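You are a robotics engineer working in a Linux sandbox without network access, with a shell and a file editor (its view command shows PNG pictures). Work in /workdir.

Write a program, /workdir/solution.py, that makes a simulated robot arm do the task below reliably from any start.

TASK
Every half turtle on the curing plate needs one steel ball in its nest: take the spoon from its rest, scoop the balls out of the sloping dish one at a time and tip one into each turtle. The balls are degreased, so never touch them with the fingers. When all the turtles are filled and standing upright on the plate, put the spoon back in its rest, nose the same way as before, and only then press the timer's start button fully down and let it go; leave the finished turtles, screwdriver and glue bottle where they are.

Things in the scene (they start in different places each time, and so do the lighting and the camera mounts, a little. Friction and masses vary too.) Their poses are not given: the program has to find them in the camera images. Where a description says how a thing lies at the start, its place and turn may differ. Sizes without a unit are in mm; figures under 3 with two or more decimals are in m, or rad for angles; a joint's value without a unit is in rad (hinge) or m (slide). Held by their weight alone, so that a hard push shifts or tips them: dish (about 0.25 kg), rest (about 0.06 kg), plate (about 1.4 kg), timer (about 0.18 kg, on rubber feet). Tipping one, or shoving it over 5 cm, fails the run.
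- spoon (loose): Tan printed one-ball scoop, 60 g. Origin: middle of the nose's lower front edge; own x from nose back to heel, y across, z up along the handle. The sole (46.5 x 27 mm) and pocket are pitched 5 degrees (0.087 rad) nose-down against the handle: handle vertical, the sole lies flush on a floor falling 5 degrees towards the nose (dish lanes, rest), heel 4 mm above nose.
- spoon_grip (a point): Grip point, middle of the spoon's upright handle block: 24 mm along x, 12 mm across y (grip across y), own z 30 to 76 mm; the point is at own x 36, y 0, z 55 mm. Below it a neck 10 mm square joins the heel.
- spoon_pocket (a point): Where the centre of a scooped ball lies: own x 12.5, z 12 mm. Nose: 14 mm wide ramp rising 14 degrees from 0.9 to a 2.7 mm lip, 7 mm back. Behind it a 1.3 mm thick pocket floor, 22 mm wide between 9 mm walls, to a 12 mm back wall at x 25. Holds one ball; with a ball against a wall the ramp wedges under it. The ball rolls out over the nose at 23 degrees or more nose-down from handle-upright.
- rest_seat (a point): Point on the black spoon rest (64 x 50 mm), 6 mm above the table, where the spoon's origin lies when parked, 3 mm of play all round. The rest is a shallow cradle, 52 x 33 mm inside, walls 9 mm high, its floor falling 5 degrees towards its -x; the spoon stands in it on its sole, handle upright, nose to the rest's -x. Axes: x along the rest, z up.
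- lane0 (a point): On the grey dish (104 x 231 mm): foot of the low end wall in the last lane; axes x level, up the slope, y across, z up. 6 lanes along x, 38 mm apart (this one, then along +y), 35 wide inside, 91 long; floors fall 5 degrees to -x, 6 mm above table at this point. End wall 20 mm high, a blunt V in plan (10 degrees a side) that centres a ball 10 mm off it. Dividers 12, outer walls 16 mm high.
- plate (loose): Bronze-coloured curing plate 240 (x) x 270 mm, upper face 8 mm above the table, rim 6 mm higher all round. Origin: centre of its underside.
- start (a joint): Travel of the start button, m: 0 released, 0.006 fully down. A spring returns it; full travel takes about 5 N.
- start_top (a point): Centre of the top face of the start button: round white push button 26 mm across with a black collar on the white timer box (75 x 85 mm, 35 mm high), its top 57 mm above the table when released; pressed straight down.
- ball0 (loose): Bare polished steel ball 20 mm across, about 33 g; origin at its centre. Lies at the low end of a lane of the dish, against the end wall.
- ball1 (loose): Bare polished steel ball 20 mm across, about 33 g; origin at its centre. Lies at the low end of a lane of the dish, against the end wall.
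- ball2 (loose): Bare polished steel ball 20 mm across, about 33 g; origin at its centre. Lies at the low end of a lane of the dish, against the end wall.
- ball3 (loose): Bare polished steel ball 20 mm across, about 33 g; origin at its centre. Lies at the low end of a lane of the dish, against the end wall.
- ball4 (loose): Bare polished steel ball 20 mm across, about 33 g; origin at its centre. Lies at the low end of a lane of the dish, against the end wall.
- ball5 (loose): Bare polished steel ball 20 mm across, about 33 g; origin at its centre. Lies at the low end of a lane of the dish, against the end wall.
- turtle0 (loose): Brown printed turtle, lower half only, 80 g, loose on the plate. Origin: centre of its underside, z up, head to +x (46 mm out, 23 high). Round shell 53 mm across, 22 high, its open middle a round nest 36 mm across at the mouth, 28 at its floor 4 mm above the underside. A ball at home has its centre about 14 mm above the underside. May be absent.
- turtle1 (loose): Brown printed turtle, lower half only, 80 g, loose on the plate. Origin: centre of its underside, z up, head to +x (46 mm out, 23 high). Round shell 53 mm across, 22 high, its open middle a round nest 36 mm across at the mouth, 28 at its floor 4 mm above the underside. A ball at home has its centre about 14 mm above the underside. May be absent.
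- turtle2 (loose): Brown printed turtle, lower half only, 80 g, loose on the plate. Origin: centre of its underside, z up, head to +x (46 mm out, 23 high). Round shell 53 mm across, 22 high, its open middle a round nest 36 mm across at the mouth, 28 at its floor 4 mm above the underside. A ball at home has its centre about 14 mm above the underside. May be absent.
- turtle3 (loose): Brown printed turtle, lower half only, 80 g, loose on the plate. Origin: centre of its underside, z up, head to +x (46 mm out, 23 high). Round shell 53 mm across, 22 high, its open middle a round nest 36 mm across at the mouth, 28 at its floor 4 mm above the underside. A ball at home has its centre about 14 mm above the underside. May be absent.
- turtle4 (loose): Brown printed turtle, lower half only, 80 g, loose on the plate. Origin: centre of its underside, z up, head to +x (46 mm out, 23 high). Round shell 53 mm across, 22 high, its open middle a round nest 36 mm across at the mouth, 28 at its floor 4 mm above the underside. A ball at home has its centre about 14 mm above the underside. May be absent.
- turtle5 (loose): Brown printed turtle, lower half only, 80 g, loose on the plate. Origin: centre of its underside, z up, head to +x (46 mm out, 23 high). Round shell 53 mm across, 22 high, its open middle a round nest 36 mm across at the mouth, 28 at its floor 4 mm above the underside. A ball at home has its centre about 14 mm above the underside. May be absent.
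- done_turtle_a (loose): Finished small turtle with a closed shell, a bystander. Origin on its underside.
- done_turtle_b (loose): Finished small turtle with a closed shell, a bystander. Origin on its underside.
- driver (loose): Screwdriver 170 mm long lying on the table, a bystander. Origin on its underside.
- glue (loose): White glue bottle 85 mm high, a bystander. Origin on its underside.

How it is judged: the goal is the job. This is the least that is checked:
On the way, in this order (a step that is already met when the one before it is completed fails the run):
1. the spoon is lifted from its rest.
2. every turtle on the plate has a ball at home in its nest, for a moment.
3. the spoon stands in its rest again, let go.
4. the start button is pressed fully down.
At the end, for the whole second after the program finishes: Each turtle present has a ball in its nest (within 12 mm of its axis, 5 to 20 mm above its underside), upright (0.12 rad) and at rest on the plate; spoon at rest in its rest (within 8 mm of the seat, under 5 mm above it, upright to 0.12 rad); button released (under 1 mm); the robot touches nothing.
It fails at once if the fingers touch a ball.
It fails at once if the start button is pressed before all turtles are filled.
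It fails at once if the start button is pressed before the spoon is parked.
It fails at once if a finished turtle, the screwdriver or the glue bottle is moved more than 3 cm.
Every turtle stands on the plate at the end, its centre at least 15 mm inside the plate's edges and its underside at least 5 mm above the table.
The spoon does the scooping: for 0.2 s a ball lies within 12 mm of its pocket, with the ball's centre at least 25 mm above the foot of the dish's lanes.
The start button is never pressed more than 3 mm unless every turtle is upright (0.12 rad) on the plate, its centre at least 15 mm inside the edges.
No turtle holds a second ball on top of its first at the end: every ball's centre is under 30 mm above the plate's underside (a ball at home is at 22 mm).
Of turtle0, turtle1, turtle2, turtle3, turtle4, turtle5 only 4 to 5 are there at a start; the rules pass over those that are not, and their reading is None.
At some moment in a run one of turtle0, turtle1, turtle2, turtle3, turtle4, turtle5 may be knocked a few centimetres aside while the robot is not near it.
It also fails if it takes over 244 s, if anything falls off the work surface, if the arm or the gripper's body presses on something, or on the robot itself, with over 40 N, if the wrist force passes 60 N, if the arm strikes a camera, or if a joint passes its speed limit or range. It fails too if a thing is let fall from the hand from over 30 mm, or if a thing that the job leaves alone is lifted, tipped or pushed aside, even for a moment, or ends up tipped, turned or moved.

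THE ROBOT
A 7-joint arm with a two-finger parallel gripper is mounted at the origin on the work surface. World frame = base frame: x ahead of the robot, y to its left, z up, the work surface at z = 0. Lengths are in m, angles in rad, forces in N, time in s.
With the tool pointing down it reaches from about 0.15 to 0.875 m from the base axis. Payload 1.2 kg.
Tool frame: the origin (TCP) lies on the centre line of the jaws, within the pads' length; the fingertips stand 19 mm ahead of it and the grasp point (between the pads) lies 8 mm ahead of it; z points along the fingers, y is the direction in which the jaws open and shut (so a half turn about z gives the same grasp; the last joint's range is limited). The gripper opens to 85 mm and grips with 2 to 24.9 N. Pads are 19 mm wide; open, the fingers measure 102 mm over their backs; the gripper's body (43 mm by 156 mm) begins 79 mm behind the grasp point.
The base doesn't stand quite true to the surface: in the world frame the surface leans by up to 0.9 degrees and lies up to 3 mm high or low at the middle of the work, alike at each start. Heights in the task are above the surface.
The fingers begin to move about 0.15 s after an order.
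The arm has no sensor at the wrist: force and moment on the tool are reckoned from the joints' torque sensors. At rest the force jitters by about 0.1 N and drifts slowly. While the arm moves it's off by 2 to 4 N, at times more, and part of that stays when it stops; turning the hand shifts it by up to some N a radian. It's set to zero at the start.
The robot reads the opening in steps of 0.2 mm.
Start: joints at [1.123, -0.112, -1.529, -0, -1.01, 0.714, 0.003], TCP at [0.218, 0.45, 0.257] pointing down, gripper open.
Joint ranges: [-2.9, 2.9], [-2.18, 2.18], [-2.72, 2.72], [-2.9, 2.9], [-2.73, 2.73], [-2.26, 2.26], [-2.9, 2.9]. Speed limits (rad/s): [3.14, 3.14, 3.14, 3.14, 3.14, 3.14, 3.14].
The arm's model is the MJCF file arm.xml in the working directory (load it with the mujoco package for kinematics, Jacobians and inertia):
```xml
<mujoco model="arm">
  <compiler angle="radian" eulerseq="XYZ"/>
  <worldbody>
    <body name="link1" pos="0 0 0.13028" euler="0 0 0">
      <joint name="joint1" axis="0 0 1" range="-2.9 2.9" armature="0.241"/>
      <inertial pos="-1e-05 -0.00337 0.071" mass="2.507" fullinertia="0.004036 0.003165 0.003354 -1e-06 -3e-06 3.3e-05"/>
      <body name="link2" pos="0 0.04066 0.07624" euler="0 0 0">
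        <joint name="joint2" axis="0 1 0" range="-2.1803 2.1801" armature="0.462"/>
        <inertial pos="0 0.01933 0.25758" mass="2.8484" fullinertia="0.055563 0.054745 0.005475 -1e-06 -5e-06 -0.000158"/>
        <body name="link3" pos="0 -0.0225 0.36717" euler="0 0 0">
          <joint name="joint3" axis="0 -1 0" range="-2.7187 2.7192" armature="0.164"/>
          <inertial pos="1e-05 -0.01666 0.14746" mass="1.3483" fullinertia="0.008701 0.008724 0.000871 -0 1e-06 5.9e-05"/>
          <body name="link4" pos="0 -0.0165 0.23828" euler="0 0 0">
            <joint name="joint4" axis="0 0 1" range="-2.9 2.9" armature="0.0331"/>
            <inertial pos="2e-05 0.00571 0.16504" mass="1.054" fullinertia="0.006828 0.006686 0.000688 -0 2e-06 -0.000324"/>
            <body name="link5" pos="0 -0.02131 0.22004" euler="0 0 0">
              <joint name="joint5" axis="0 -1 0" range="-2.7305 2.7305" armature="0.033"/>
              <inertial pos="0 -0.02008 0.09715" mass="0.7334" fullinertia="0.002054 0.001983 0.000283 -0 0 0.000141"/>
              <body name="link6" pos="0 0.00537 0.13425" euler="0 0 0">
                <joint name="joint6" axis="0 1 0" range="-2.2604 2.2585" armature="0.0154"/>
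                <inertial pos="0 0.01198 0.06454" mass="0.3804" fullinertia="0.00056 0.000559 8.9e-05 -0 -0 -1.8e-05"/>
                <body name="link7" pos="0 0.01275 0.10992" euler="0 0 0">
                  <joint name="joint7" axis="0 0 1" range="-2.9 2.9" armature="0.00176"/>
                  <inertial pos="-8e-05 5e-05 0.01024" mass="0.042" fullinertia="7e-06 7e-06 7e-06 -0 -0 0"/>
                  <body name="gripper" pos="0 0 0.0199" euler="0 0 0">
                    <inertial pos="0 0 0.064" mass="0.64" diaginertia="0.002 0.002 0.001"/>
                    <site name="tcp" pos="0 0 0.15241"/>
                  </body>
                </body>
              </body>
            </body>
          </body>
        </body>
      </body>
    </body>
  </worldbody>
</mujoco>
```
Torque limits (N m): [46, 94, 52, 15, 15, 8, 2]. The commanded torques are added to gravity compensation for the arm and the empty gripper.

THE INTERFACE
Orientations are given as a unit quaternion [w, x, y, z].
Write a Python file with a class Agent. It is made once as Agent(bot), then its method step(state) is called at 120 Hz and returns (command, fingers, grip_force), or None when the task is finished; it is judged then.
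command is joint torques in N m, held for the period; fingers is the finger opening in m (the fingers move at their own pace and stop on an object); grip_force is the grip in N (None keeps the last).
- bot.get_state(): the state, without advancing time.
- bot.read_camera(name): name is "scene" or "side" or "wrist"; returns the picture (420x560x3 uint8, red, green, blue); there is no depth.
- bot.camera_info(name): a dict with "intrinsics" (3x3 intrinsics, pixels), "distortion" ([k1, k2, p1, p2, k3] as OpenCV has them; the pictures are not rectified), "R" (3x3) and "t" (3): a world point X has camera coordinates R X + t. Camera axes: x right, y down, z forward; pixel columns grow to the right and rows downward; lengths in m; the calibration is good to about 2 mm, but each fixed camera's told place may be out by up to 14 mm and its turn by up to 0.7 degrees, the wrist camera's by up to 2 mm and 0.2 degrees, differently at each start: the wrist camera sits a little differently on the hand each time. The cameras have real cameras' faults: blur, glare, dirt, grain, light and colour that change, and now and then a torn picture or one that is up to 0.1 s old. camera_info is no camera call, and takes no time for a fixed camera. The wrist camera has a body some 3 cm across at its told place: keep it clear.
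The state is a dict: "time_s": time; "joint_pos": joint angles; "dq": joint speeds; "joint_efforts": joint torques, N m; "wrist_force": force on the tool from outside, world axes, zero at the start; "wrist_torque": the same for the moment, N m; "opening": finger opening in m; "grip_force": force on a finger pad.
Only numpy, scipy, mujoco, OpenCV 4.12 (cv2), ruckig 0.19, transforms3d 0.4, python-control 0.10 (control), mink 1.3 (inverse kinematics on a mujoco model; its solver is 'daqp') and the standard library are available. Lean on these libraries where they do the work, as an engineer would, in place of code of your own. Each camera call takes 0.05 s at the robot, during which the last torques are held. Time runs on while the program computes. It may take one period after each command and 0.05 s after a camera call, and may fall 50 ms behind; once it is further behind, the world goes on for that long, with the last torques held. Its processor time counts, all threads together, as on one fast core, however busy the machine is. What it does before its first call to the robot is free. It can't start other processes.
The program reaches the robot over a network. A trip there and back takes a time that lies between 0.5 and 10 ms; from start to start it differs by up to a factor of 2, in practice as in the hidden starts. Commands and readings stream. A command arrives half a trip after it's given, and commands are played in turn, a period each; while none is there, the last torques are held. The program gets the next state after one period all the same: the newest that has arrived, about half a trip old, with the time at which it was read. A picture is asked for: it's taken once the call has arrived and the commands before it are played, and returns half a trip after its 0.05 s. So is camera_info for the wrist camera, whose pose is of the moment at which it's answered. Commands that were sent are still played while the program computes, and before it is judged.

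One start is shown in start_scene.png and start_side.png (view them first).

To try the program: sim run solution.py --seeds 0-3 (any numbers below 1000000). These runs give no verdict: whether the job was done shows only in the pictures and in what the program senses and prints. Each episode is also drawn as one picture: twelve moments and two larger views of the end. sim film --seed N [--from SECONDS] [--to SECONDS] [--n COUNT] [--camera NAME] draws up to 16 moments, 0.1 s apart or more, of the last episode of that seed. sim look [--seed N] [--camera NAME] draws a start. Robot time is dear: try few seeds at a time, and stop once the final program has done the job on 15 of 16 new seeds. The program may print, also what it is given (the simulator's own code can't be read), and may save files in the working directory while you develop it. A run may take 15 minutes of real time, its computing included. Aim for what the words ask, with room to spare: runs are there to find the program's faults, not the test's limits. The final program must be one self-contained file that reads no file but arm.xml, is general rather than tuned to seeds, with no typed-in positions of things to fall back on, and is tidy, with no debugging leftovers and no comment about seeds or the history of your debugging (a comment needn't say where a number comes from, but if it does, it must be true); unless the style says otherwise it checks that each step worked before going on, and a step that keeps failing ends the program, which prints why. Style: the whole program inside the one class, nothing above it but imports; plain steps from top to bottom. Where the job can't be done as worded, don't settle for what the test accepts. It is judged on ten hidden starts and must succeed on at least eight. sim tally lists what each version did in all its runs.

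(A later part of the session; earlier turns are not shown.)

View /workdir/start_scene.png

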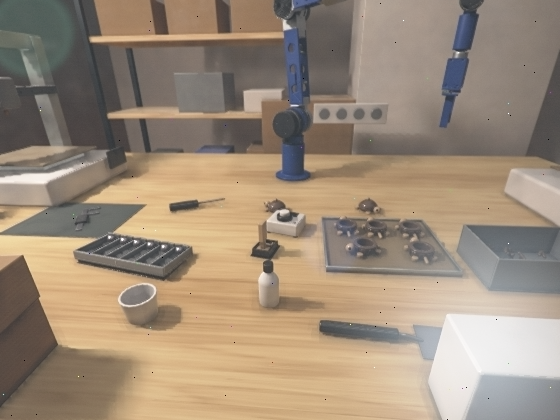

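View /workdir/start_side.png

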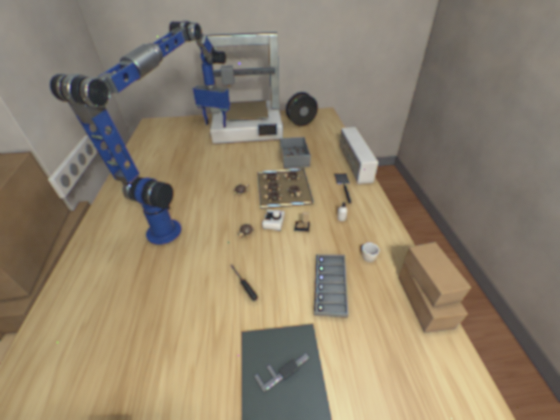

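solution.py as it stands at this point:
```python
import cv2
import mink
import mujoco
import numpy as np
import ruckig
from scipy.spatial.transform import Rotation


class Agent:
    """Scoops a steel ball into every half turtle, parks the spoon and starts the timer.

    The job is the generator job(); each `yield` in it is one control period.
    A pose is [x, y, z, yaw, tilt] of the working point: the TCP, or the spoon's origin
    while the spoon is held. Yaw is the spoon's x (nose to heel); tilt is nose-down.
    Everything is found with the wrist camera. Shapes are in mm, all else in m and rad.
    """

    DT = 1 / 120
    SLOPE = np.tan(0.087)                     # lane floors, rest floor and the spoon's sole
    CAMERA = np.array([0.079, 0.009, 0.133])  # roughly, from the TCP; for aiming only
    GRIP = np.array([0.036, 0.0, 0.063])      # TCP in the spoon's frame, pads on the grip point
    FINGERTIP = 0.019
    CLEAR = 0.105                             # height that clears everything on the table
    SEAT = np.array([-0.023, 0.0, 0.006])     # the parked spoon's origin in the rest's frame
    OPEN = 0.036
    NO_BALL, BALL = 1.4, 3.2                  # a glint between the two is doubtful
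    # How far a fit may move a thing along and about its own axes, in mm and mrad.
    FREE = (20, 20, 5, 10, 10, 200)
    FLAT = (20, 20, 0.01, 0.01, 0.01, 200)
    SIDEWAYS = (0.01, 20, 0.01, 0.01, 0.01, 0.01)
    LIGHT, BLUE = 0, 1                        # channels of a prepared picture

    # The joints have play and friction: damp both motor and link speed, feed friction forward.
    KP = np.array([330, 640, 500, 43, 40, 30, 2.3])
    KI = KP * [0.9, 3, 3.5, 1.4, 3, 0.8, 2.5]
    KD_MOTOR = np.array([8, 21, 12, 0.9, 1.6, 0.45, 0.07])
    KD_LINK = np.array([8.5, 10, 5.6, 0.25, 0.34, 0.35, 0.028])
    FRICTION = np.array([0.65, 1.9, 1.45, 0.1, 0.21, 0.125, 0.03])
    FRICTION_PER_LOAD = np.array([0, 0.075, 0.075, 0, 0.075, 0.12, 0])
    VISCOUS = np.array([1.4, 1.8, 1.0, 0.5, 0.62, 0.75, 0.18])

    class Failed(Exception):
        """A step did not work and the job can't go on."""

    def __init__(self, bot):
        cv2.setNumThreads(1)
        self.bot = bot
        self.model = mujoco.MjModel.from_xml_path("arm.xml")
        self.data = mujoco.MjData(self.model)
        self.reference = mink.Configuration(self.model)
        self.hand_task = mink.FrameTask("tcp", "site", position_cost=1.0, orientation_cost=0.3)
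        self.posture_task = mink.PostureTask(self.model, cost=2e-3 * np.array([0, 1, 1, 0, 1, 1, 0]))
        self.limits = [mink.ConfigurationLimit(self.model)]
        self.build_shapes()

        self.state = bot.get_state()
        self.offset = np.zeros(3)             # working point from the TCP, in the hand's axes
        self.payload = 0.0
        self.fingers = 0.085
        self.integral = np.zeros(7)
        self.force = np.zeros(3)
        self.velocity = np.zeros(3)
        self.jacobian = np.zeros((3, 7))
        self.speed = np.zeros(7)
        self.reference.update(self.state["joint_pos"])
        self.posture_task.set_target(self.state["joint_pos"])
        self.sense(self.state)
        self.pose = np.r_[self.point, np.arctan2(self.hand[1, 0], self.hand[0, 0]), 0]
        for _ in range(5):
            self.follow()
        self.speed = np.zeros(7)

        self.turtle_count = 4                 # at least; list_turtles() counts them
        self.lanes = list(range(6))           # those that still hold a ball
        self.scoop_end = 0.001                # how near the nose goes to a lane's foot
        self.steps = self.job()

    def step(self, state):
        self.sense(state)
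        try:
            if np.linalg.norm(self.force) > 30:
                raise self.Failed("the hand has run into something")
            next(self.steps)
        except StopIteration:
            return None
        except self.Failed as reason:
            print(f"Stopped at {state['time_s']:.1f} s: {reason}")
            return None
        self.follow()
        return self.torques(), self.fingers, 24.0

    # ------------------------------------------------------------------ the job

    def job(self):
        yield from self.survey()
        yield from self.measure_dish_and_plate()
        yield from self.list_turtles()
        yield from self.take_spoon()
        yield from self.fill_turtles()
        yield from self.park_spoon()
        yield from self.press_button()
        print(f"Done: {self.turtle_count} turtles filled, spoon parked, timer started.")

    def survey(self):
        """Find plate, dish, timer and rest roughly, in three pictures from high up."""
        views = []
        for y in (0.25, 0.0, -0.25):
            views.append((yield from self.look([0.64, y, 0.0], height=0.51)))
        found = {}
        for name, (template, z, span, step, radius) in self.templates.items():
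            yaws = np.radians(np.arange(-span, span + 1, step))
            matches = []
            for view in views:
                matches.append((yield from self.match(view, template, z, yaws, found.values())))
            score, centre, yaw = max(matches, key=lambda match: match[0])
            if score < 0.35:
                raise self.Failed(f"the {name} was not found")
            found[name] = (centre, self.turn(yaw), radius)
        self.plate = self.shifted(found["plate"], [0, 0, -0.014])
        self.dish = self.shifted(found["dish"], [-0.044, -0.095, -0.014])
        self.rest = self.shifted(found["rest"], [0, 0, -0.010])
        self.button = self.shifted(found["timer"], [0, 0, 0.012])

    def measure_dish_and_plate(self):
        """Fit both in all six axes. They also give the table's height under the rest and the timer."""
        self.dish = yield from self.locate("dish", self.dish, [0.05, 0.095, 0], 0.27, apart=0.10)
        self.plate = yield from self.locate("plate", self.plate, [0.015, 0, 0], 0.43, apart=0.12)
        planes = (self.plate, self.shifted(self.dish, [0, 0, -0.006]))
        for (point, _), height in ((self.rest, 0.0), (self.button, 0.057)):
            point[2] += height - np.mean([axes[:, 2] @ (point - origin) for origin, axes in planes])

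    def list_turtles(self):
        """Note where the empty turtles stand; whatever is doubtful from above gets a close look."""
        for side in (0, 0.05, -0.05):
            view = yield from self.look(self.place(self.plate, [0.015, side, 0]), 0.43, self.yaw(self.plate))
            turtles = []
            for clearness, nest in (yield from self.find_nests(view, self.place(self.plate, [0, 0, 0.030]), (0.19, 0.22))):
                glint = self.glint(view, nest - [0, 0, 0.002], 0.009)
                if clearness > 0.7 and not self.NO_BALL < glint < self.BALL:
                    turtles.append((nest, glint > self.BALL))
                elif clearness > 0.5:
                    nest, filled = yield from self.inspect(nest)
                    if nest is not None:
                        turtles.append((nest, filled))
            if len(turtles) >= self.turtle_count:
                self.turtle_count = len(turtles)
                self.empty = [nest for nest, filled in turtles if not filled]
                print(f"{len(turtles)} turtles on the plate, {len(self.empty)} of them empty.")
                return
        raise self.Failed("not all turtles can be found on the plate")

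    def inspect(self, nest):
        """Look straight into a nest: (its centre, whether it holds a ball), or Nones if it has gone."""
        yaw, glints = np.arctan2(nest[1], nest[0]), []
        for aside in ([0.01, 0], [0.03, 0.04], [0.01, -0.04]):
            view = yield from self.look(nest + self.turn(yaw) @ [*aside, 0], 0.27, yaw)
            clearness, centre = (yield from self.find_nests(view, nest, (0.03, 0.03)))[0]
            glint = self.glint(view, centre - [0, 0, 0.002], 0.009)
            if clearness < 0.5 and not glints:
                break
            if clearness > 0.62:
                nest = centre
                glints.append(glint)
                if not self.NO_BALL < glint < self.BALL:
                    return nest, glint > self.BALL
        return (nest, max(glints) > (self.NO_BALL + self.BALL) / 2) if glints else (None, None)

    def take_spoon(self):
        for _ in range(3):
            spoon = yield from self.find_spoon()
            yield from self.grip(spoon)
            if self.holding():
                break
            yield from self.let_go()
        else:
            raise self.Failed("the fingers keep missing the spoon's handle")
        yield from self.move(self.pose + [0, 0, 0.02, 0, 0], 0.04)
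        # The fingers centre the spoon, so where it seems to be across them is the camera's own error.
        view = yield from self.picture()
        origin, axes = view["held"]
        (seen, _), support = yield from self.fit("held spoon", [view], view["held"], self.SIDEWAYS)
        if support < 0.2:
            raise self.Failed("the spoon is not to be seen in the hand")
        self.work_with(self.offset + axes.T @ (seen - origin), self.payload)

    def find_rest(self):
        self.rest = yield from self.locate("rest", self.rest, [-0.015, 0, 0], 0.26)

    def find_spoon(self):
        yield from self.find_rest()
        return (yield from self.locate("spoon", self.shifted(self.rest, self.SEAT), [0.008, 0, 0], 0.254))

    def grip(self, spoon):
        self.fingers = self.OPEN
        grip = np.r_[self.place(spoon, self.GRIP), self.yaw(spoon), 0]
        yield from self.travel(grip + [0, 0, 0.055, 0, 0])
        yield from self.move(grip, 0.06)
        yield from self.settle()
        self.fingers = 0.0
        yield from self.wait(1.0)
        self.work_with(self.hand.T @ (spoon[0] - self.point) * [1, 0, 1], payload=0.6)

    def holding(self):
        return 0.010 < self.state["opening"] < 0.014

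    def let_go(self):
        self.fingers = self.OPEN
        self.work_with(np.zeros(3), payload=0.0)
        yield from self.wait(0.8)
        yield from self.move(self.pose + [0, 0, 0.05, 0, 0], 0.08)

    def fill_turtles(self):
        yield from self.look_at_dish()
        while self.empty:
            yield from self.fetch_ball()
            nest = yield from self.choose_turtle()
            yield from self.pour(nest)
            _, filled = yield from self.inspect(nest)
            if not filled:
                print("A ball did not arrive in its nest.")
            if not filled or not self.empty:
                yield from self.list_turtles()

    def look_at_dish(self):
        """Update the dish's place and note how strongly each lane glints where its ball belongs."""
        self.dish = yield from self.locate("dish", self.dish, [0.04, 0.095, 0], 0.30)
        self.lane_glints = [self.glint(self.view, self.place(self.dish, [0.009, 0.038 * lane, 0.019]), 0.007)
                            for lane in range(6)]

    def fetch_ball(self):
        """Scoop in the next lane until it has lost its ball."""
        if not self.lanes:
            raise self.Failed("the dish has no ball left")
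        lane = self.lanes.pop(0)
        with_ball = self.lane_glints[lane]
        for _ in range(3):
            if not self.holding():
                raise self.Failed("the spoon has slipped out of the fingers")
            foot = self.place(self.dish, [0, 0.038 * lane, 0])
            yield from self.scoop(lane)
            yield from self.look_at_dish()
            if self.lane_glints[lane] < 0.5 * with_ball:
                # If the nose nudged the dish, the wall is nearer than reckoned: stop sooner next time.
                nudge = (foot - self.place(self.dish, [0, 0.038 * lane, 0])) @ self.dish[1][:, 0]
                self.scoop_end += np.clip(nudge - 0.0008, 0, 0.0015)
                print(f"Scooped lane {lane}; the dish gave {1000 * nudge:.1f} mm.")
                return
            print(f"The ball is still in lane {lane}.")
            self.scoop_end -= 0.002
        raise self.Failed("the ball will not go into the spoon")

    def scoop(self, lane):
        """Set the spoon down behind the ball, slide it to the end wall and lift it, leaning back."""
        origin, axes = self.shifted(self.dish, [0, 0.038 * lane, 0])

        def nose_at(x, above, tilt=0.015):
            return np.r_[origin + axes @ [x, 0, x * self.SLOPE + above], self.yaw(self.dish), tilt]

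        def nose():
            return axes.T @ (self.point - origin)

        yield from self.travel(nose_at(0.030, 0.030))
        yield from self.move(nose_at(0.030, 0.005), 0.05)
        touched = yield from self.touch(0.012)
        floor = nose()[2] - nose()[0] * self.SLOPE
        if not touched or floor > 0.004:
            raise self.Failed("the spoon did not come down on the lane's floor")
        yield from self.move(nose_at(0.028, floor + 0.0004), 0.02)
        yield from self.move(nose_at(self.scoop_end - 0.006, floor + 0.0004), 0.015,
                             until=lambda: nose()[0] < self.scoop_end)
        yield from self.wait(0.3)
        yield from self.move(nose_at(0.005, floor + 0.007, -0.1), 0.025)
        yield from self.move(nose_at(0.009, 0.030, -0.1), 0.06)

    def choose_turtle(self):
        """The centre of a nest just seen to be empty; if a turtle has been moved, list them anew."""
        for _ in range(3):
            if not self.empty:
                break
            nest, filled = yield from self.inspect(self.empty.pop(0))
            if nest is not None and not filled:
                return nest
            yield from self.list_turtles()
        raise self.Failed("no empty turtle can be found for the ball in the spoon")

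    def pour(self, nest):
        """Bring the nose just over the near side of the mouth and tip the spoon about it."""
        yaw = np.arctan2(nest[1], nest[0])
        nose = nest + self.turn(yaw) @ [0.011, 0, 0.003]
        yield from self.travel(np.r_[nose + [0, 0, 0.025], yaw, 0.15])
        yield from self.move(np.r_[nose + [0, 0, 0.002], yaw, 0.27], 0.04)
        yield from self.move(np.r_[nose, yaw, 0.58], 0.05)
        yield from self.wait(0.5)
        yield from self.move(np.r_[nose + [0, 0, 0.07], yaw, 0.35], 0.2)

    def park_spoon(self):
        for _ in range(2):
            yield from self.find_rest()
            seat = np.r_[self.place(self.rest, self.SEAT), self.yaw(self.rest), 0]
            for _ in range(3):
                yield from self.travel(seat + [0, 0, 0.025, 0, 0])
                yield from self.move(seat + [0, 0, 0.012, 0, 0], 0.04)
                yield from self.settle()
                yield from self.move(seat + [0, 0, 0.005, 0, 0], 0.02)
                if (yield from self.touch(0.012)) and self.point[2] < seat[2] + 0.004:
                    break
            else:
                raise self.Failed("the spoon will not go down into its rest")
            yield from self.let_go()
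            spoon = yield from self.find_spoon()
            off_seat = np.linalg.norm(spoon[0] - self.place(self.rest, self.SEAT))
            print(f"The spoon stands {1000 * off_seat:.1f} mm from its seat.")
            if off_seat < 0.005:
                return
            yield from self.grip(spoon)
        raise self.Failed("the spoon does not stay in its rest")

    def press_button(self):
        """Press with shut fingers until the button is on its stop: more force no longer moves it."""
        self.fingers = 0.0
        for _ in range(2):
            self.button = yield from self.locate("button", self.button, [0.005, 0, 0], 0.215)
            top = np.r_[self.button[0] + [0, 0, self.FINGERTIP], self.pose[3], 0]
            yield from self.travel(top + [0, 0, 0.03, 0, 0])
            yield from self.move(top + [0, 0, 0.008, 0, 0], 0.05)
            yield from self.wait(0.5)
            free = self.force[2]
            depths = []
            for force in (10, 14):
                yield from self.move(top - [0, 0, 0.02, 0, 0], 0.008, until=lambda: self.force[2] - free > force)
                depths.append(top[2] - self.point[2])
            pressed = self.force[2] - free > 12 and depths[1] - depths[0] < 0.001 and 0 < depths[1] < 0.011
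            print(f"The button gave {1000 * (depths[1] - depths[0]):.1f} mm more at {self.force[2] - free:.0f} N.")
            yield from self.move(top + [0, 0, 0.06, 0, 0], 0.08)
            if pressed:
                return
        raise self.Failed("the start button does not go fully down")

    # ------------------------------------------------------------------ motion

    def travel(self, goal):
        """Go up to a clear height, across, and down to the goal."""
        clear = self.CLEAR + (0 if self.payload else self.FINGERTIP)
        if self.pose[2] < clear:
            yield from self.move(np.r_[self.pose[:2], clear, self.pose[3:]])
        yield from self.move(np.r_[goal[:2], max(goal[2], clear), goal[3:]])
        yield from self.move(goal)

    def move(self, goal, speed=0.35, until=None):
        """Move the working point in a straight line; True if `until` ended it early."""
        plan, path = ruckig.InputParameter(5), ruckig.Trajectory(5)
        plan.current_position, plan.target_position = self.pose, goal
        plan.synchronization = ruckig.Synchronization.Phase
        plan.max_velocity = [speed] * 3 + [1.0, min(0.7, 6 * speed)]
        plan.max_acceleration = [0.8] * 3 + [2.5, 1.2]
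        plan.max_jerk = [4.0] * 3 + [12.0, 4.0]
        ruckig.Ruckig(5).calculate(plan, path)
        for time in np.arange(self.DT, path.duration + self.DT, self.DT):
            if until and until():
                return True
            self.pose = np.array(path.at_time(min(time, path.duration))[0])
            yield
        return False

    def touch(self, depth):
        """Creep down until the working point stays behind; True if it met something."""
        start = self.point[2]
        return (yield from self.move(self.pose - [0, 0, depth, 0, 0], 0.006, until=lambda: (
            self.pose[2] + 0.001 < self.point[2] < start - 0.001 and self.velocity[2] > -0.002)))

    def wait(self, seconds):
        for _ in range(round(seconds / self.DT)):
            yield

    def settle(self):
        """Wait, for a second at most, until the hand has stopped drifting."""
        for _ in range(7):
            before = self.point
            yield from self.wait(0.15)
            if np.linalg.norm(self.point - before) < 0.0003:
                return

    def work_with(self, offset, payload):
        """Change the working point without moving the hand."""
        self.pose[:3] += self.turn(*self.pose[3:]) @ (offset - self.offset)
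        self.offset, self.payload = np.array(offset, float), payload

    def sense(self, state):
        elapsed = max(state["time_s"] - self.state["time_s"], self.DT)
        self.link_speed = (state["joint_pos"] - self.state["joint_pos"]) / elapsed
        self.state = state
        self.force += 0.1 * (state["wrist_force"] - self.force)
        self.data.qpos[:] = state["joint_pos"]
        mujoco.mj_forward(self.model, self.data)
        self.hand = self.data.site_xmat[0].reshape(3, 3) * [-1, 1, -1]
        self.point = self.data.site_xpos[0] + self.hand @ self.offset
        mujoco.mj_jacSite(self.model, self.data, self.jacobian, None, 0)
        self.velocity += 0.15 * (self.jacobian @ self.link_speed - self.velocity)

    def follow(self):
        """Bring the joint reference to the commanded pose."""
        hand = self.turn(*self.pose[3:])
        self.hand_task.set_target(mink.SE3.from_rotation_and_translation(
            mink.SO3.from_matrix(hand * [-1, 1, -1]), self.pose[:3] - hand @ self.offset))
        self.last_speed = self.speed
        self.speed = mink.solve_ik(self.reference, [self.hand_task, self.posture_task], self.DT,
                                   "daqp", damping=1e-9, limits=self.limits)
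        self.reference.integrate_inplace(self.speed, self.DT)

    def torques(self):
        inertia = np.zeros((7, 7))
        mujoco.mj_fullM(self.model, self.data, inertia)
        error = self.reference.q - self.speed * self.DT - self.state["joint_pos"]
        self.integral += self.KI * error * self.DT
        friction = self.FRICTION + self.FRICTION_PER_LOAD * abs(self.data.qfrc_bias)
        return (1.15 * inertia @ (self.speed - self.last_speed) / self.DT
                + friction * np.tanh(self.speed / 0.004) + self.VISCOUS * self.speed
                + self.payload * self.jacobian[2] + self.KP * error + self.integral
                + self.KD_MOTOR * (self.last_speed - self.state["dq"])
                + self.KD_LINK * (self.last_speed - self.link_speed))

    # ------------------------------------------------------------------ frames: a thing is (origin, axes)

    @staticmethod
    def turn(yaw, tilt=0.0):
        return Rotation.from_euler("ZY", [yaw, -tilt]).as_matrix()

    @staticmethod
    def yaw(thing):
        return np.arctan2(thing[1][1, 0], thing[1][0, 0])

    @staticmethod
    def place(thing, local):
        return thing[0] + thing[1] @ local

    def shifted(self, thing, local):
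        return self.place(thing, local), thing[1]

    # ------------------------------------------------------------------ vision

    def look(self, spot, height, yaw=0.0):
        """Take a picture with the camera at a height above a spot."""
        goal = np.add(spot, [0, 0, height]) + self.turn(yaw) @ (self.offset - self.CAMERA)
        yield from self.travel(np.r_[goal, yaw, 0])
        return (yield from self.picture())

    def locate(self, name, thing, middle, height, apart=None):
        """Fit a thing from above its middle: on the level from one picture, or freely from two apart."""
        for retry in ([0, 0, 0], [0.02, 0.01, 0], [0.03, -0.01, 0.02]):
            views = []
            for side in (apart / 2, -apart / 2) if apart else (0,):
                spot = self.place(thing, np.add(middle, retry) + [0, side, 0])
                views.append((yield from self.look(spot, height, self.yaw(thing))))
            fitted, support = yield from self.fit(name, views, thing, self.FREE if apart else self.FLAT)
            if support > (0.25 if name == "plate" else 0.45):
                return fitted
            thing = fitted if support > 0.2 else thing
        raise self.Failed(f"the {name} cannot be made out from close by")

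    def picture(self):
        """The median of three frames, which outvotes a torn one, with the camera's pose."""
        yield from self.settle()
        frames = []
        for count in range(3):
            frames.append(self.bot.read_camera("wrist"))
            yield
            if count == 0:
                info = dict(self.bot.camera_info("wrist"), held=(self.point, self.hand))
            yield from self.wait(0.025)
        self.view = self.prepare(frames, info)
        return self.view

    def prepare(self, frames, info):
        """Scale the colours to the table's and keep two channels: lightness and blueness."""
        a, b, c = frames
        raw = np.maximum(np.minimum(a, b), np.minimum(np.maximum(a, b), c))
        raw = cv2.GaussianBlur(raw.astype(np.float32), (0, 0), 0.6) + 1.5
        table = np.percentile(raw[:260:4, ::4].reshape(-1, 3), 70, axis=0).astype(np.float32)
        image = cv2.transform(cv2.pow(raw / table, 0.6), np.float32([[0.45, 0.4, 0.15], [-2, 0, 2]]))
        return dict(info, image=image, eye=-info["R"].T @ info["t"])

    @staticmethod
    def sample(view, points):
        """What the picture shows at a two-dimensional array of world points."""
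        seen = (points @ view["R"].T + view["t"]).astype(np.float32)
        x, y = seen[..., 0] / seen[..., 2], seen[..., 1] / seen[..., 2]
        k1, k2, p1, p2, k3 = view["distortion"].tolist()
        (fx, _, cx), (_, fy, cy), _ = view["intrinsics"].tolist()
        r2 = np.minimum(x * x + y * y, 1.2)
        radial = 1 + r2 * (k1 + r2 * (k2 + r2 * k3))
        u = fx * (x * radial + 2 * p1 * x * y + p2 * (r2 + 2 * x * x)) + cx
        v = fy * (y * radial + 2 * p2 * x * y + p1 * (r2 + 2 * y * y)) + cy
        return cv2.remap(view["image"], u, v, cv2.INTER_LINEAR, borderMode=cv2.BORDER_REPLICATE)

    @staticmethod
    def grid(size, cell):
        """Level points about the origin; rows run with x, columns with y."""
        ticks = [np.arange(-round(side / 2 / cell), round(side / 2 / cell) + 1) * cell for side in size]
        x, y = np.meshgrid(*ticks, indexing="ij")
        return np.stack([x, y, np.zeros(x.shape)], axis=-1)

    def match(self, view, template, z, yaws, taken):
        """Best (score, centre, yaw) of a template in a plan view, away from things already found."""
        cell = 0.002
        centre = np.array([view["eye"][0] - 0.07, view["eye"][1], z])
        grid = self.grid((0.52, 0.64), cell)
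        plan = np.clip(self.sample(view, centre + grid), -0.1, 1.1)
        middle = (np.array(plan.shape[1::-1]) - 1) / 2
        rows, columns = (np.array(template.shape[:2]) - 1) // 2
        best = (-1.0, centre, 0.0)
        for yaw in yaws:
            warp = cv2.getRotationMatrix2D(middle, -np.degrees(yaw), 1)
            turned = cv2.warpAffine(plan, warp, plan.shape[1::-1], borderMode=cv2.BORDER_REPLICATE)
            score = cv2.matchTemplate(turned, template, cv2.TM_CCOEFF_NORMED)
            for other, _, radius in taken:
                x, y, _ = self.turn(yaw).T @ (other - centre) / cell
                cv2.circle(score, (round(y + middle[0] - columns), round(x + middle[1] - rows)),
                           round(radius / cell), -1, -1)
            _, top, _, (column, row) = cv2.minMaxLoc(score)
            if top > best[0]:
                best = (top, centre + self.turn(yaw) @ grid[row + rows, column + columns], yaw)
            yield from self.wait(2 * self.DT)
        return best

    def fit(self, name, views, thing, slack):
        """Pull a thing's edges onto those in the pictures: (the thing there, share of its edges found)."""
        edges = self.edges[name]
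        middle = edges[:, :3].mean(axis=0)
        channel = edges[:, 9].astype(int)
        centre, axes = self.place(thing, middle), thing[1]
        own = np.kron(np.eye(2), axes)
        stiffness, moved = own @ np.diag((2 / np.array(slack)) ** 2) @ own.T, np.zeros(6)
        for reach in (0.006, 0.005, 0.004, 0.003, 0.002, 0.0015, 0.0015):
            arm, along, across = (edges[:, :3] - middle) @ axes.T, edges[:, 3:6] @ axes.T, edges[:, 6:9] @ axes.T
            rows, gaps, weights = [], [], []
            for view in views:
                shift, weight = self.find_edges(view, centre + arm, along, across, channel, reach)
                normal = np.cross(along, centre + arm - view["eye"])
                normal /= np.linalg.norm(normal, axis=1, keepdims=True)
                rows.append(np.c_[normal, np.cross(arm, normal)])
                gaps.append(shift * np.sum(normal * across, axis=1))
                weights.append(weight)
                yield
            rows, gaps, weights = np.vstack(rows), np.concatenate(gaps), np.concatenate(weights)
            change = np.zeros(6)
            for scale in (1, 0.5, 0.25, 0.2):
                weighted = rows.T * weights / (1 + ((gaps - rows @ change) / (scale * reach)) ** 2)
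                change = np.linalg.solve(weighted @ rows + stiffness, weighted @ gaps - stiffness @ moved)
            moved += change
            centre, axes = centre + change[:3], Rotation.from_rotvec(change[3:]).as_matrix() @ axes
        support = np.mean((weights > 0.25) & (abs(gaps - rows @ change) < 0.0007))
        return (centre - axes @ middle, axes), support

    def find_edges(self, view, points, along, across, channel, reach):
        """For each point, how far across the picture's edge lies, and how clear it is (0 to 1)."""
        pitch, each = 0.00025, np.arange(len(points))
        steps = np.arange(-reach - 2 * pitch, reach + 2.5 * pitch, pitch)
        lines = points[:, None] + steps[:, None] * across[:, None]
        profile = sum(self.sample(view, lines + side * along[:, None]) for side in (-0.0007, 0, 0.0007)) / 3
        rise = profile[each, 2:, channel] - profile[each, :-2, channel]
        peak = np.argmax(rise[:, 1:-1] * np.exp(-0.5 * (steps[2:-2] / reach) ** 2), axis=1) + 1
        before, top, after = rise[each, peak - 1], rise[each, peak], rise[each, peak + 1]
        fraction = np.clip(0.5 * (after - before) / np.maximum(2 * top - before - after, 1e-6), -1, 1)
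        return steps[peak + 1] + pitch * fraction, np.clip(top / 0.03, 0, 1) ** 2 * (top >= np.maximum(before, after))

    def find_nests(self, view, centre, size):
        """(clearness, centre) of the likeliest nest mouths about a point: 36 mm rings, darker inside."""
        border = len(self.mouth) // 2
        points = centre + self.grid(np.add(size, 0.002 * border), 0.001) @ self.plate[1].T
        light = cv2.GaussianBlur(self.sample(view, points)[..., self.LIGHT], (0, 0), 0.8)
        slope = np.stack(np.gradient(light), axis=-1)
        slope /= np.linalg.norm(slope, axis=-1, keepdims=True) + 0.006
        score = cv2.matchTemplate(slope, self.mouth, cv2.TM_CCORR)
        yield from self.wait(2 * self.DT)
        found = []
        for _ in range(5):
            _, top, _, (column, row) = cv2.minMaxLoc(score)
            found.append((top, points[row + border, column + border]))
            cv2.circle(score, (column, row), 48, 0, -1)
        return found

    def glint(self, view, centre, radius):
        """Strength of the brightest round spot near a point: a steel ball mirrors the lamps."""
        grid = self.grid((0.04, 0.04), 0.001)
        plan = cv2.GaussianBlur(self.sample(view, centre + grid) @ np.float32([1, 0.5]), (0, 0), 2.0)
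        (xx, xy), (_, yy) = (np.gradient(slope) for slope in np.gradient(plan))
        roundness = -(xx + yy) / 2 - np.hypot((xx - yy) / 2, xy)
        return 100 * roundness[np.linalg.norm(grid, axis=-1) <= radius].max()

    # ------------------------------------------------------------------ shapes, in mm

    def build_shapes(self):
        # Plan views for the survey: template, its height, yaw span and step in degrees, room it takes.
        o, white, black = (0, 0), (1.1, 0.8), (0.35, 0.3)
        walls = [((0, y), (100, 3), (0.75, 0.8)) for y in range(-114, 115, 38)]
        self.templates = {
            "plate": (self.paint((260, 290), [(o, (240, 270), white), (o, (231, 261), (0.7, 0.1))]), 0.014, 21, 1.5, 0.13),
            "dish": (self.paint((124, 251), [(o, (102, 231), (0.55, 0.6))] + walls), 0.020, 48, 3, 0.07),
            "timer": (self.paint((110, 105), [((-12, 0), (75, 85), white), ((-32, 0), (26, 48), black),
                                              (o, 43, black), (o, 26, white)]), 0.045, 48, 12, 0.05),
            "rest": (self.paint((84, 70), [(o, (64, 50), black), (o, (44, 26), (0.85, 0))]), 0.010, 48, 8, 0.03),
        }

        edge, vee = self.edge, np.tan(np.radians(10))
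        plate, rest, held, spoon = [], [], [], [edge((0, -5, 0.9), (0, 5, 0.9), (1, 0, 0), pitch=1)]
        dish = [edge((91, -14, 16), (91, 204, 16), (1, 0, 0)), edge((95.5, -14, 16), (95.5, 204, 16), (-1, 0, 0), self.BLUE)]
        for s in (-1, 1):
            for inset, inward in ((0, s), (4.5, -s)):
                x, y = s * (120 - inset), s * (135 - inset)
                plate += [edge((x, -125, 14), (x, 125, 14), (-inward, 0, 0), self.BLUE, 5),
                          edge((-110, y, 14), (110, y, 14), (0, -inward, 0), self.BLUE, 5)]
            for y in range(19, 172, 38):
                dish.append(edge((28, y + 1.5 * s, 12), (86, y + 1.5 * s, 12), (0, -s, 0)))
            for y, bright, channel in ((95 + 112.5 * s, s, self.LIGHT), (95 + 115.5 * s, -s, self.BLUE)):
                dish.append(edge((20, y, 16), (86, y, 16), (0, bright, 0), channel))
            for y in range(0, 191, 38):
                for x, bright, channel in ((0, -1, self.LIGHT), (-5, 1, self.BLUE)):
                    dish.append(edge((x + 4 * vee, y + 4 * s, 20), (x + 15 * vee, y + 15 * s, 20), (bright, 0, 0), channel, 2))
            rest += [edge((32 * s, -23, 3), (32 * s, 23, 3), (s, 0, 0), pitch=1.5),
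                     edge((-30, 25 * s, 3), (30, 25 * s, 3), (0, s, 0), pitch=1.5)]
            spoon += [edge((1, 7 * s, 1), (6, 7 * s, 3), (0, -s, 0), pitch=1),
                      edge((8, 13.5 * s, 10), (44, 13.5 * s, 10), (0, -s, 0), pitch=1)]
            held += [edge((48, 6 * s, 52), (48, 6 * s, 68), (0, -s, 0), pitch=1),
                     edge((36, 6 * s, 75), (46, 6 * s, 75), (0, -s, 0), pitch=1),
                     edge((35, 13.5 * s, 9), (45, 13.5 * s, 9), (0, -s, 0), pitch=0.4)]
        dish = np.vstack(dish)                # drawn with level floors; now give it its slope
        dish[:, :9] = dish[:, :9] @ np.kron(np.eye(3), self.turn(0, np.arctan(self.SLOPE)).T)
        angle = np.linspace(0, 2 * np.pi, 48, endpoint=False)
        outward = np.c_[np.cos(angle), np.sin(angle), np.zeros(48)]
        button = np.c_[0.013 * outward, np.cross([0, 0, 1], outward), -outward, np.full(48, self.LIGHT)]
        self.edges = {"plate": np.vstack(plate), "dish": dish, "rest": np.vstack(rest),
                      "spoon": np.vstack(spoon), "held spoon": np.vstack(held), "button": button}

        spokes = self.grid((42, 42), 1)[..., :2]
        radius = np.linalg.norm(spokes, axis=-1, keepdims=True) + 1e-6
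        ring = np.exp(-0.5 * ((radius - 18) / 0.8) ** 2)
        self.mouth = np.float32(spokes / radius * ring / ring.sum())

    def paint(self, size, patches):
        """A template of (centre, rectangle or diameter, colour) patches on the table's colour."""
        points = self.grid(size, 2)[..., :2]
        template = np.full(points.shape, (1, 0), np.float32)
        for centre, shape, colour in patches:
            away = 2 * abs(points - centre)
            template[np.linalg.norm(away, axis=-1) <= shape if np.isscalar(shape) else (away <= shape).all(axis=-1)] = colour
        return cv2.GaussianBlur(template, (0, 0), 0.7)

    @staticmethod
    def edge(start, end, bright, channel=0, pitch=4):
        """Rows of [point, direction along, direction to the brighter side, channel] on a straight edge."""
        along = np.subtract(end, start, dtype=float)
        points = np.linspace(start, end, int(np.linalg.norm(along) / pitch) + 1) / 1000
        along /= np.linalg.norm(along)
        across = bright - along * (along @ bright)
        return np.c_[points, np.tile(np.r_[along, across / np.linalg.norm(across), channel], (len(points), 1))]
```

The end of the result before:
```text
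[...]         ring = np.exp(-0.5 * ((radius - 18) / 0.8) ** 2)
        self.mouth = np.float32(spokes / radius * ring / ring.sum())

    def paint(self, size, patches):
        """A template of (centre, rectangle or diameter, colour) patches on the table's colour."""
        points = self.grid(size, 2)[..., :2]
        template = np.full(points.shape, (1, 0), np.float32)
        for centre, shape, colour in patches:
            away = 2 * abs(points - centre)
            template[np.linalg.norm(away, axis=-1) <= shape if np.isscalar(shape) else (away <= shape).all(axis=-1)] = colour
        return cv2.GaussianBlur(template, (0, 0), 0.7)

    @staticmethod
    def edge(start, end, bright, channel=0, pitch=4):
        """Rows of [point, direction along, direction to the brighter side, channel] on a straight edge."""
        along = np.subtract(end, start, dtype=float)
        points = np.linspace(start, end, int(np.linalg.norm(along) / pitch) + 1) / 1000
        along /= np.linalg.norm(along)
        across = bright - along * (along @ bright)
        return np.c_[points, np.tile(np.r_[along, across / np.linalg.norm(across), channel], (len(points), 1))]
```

```bash
cd /workdir; python - <<'E'
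s=open('solution.py').read()
def rep(a,b):
    global s
    assert s.count(a)==1,(a,s.count(a))
    s=s.replace(a,b)
rep("import cv2\n","import itertools\n\nimport cv2\n")
rep('''        for side in (0, 0.05, -0.05):
            view =''','''        mouths = self.place(self.plate, [0, 0, 0.030])
        for side in itertools.islice(self.vantages, 3):
            view =''')
rep("self.find_nests(view, self.place(self.plate, [0, 0, 0.030]), (0.19, 0.22))","self.find_nests(view, mouths, (0.19, 0.22))")
rep("        self.lanes = list","        self.vantages = itertools.cycle((0, 0.05, -0.05))  # so lens dirt can't hide a turtle twice\n        self.lanes = list")
rep("    FINGERTIP = 0.019\n","    FINGERTIP = 0.019                         # ahead of the TCP\n")
rep("    OPEN = 0.036\n","    OPEN = 0.036                              # finger opening around the handle\n")
rep('''        dish = [edge((91, -14, 16), (91, 204, 16), (1, 0, 0)), edge''','''        dish = [edge((91, -14, 16), (91, 204, 16), (1, 0, 0)),
                edge''')
rep('''        edge, vee = self.edge''','''        # Edges for the close fits, each in its thing's own frame; s is the side, left or right.
        edge, vee = self.edge''')
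rep('''        spokes = self.grid''','''        # A nest's mouth: a ring of outward directions, to be matched with the slope of the lightness.
        spokes = self.grid''')
open('solution.py','w').write(s)
E
sim run solution.py --seeds 100-107
```

```text
seed 100: ran (166.72 s)
  peaks (forces smoothed over 0.04 s; joint_speed as a share of its limit): {'wrist_N': 15.74, 'joint_speed': 0.31}
  printed:
    5 turtles on the plate, 5 of them empty.
    Scooped lane 0; the dish gave 0.0 mm.
    Scooped lane 1; the dish gave 0.2 mm.
    Scooped lane 2; the dish gave 0.3 mm.
    Scooped lane 3; the dish gave 0.2 mm.
    Scooped lane 4; the dish gave 0.4 mm.
    5 turtles on the plate, 0 of them empty.
    The spoon stands 0.1 mm from its seat.
    The button gave 0.2 mm more at 14 N.
    Done: 5 turtles filled, spoon parked, timer started.
seed 101: ran (160.88 s)
  peaks (forces smoothed over 0.04 s; joint_speed as a share of its limit): {'wrist_N': 14.29, 'joint_speed': 0.3}
  printed:
    4 turtles on the plate, 4 of them empty.
    Scooped lane 0; the dish gave 0.1 mm.
    Scooped lane 1; the dish gave 0.7 mm.
    Scooped lane 2; the dish gave 0.7 mm.
    Scooped lane 3; the dish gave 0.8 mm.
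    4 turtles on the plate, 1 of them empty.
    4 turtles on the plate, 0 of them empty.
    The spoon stands 1.2 mm from its seat.
    The button gave 0.1 mm more at 14 N.
    Done: 4 turtles filled, spoon parked, timer started.
seed 102: ran (151.58 s)
  peaks (forces smoothed over 0.04 s; joint_speed as a share of its limit): {'wrist_N': 16.41, 'joint_speed': 0.36}
  printed:
    4 turtles on the plate, 4 of them empty.
    Scooped lane 0; the dish gave 0.1 mm.
    Scooped lane 1; the dish gave 0.7 mm.
    Scooped lane 2; the dish gave 0.6 mm.
    Scooped lane 3; the dish gave 1.1 mm.
    4 turtles on the plate, 0 of them empty.
    The spoon stands 1.1 mm from its seat.
    The button gave 0.1 mm more at 14 N.
    Done: 4 turtles filled, spoon parked, timer started.
seed 103: ran (151.01 s)
  peaks (forces smoothed over 0.04 s; joint_speed as a share of its limit): {'wrist_N': 15.65, 'joint_speed': 0.39}
  printed:
    4 turtles on the plate, 4 of them empty.
    Scooped lane 0; the dish gave 1.5 mm.
    Scooped lane 1; the dish gave 0.3 mm.
    Scooped lane 2; the dish gave 0.0 mm.
    4 turtles on the plate, 2 of them empty.
    Scooped lane 3; the dish gave 0.3 mm.
    4 turtles on the plate, 0 of them empty.
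    The spoon stands 1.9 mm from its seat.
    The button gave 0.1 mm more at 14 N.
    Done: 4 turtles filled, spoon parked, timer started.
seed 104: ran (147.37 s)
  peaks (forces smoothed over 0.04 s; joint_speed as a share of its limit): {'wrist_N': 14.53, 'joint_speed': 0.39}
  printed:
    4 turtles on the plate, 4 of them empty.
    Scooped lane 0; the dish gave -0.0 mm.
    Scooped lane 1; the dish gave 0.0 mm.
    Scooped lane 2; the dish gave 0.0 mm.
    Scooped lane 3; the dish gave -0.1 mm.
    4 turtles on the plate, 1 of them empty.
    4 turtles on the plate, 0 of them empty.
    The spoon stands 0.7 mm from its seat.
    The button gave 0.1 mm more at 14 N.
    Done: 4 turtles filled, spoon parked, timer started.
seed 105: ran (173.64 s)
  peaks (forces smoothed over 0.04 s; joint_speed as a share of its limit): {'wrist_N': 16.17, 'joint_speed': 0.34}
  printed:
    5 turtles on the plate, 5 of them empty.
    Scooped lane 0; the dish gave 0.2 mm.
    5 turtles on the plate, 5 of them empty.
    Scooped lane 1; the dish gave 0.2 mm.
    Scooped lane 2; the dish gave 0.6 mm.
    Scooped lane 3; the dish gave 0.8 mm.
    Scooped lane 4; the dish gave 1.5 mm.
    5 turtles on the plate, 0 of them empty.
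    The spoon stands 0.4 mm from its seat.
    The button gave 0.1 mm more at 14 N.
    Done: 5 turtles filled, spoon parked, timer started.
seed 106: ran (180.21 s)
  peaks (forces smoothed over 0.04 s; joint_speed as a share of its limit): {'wrist_N': 16.7, 'joint_speed': 0.41}
  printed:
    5 turtles on the plate, 5 of them empty.
    Scooped lane 0; the dish gave 0.6 mm.
    Scooped lane 1; the dish gave 1.2 mm.
    5 turtles on the plate, 4 of them empty.
    Scooped lane 2; the dish gave -0.0 mm.
    Scooped lane 3; the dish gave -0.0 mm.
    Scooped lane 4; the dish gave 0.1 mm.
    5 turtles on the plate, 0 of them empty.
    The spoon stands 0.6 mm from its seat.
    The button gave 0.1 mm more at 14 N.
    Done: 5 turtles filled, spoon parked, timer started.
seed 107: ran (172.72 s)
  peaks (forces smoothed over 0.04 s; joint_speed as a share of its limit): {'wrist_N': 13.17, 'joint_speed': 0.48}
  printed:
    5 turtles on the plate, 5 of them empty.
    Scooped lane 0; the dish gave 0.2 mm.
    Scooped lane 1; the dish gave -0.1 mm.
    Scooped lane 2; the dish gave 0.1 mm.
    Scooped lane 3; the dish gave 0.5 mm.
    5 turtles on the plate, 2 of them empty.
    Scooped lane 4; the dish gave 0.8 mm.
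    5 turtles on the plate, 0 of them empty.
    The spoon stands 0.7 mm from its seat.
    The button gave 0.1 mm more at 14 N.
    Done: 5 turtles filled, spoon parked, timer started.
seed 100 drawn, picture: /workdir/pics/film_28_100.png
seed 101 drawn, picture: /workdir/pics/film_28_101.png
seed 102 drawn, picture: /workdir/pics/film_28_102.png
seed 103 drawn, picture: /workdir/pics/film_28_103.png
seed 104 drawn, picture: /workdir/pics/film_28_104.png
seed 105 drawn, picture: /workdir/pics/film_28_105.png
seed 106 drawn, picture: /workdir/pics/film_28_106.png
seed 107 drawn, picture: /workdir/pics/film_28_107.png
8 run
```

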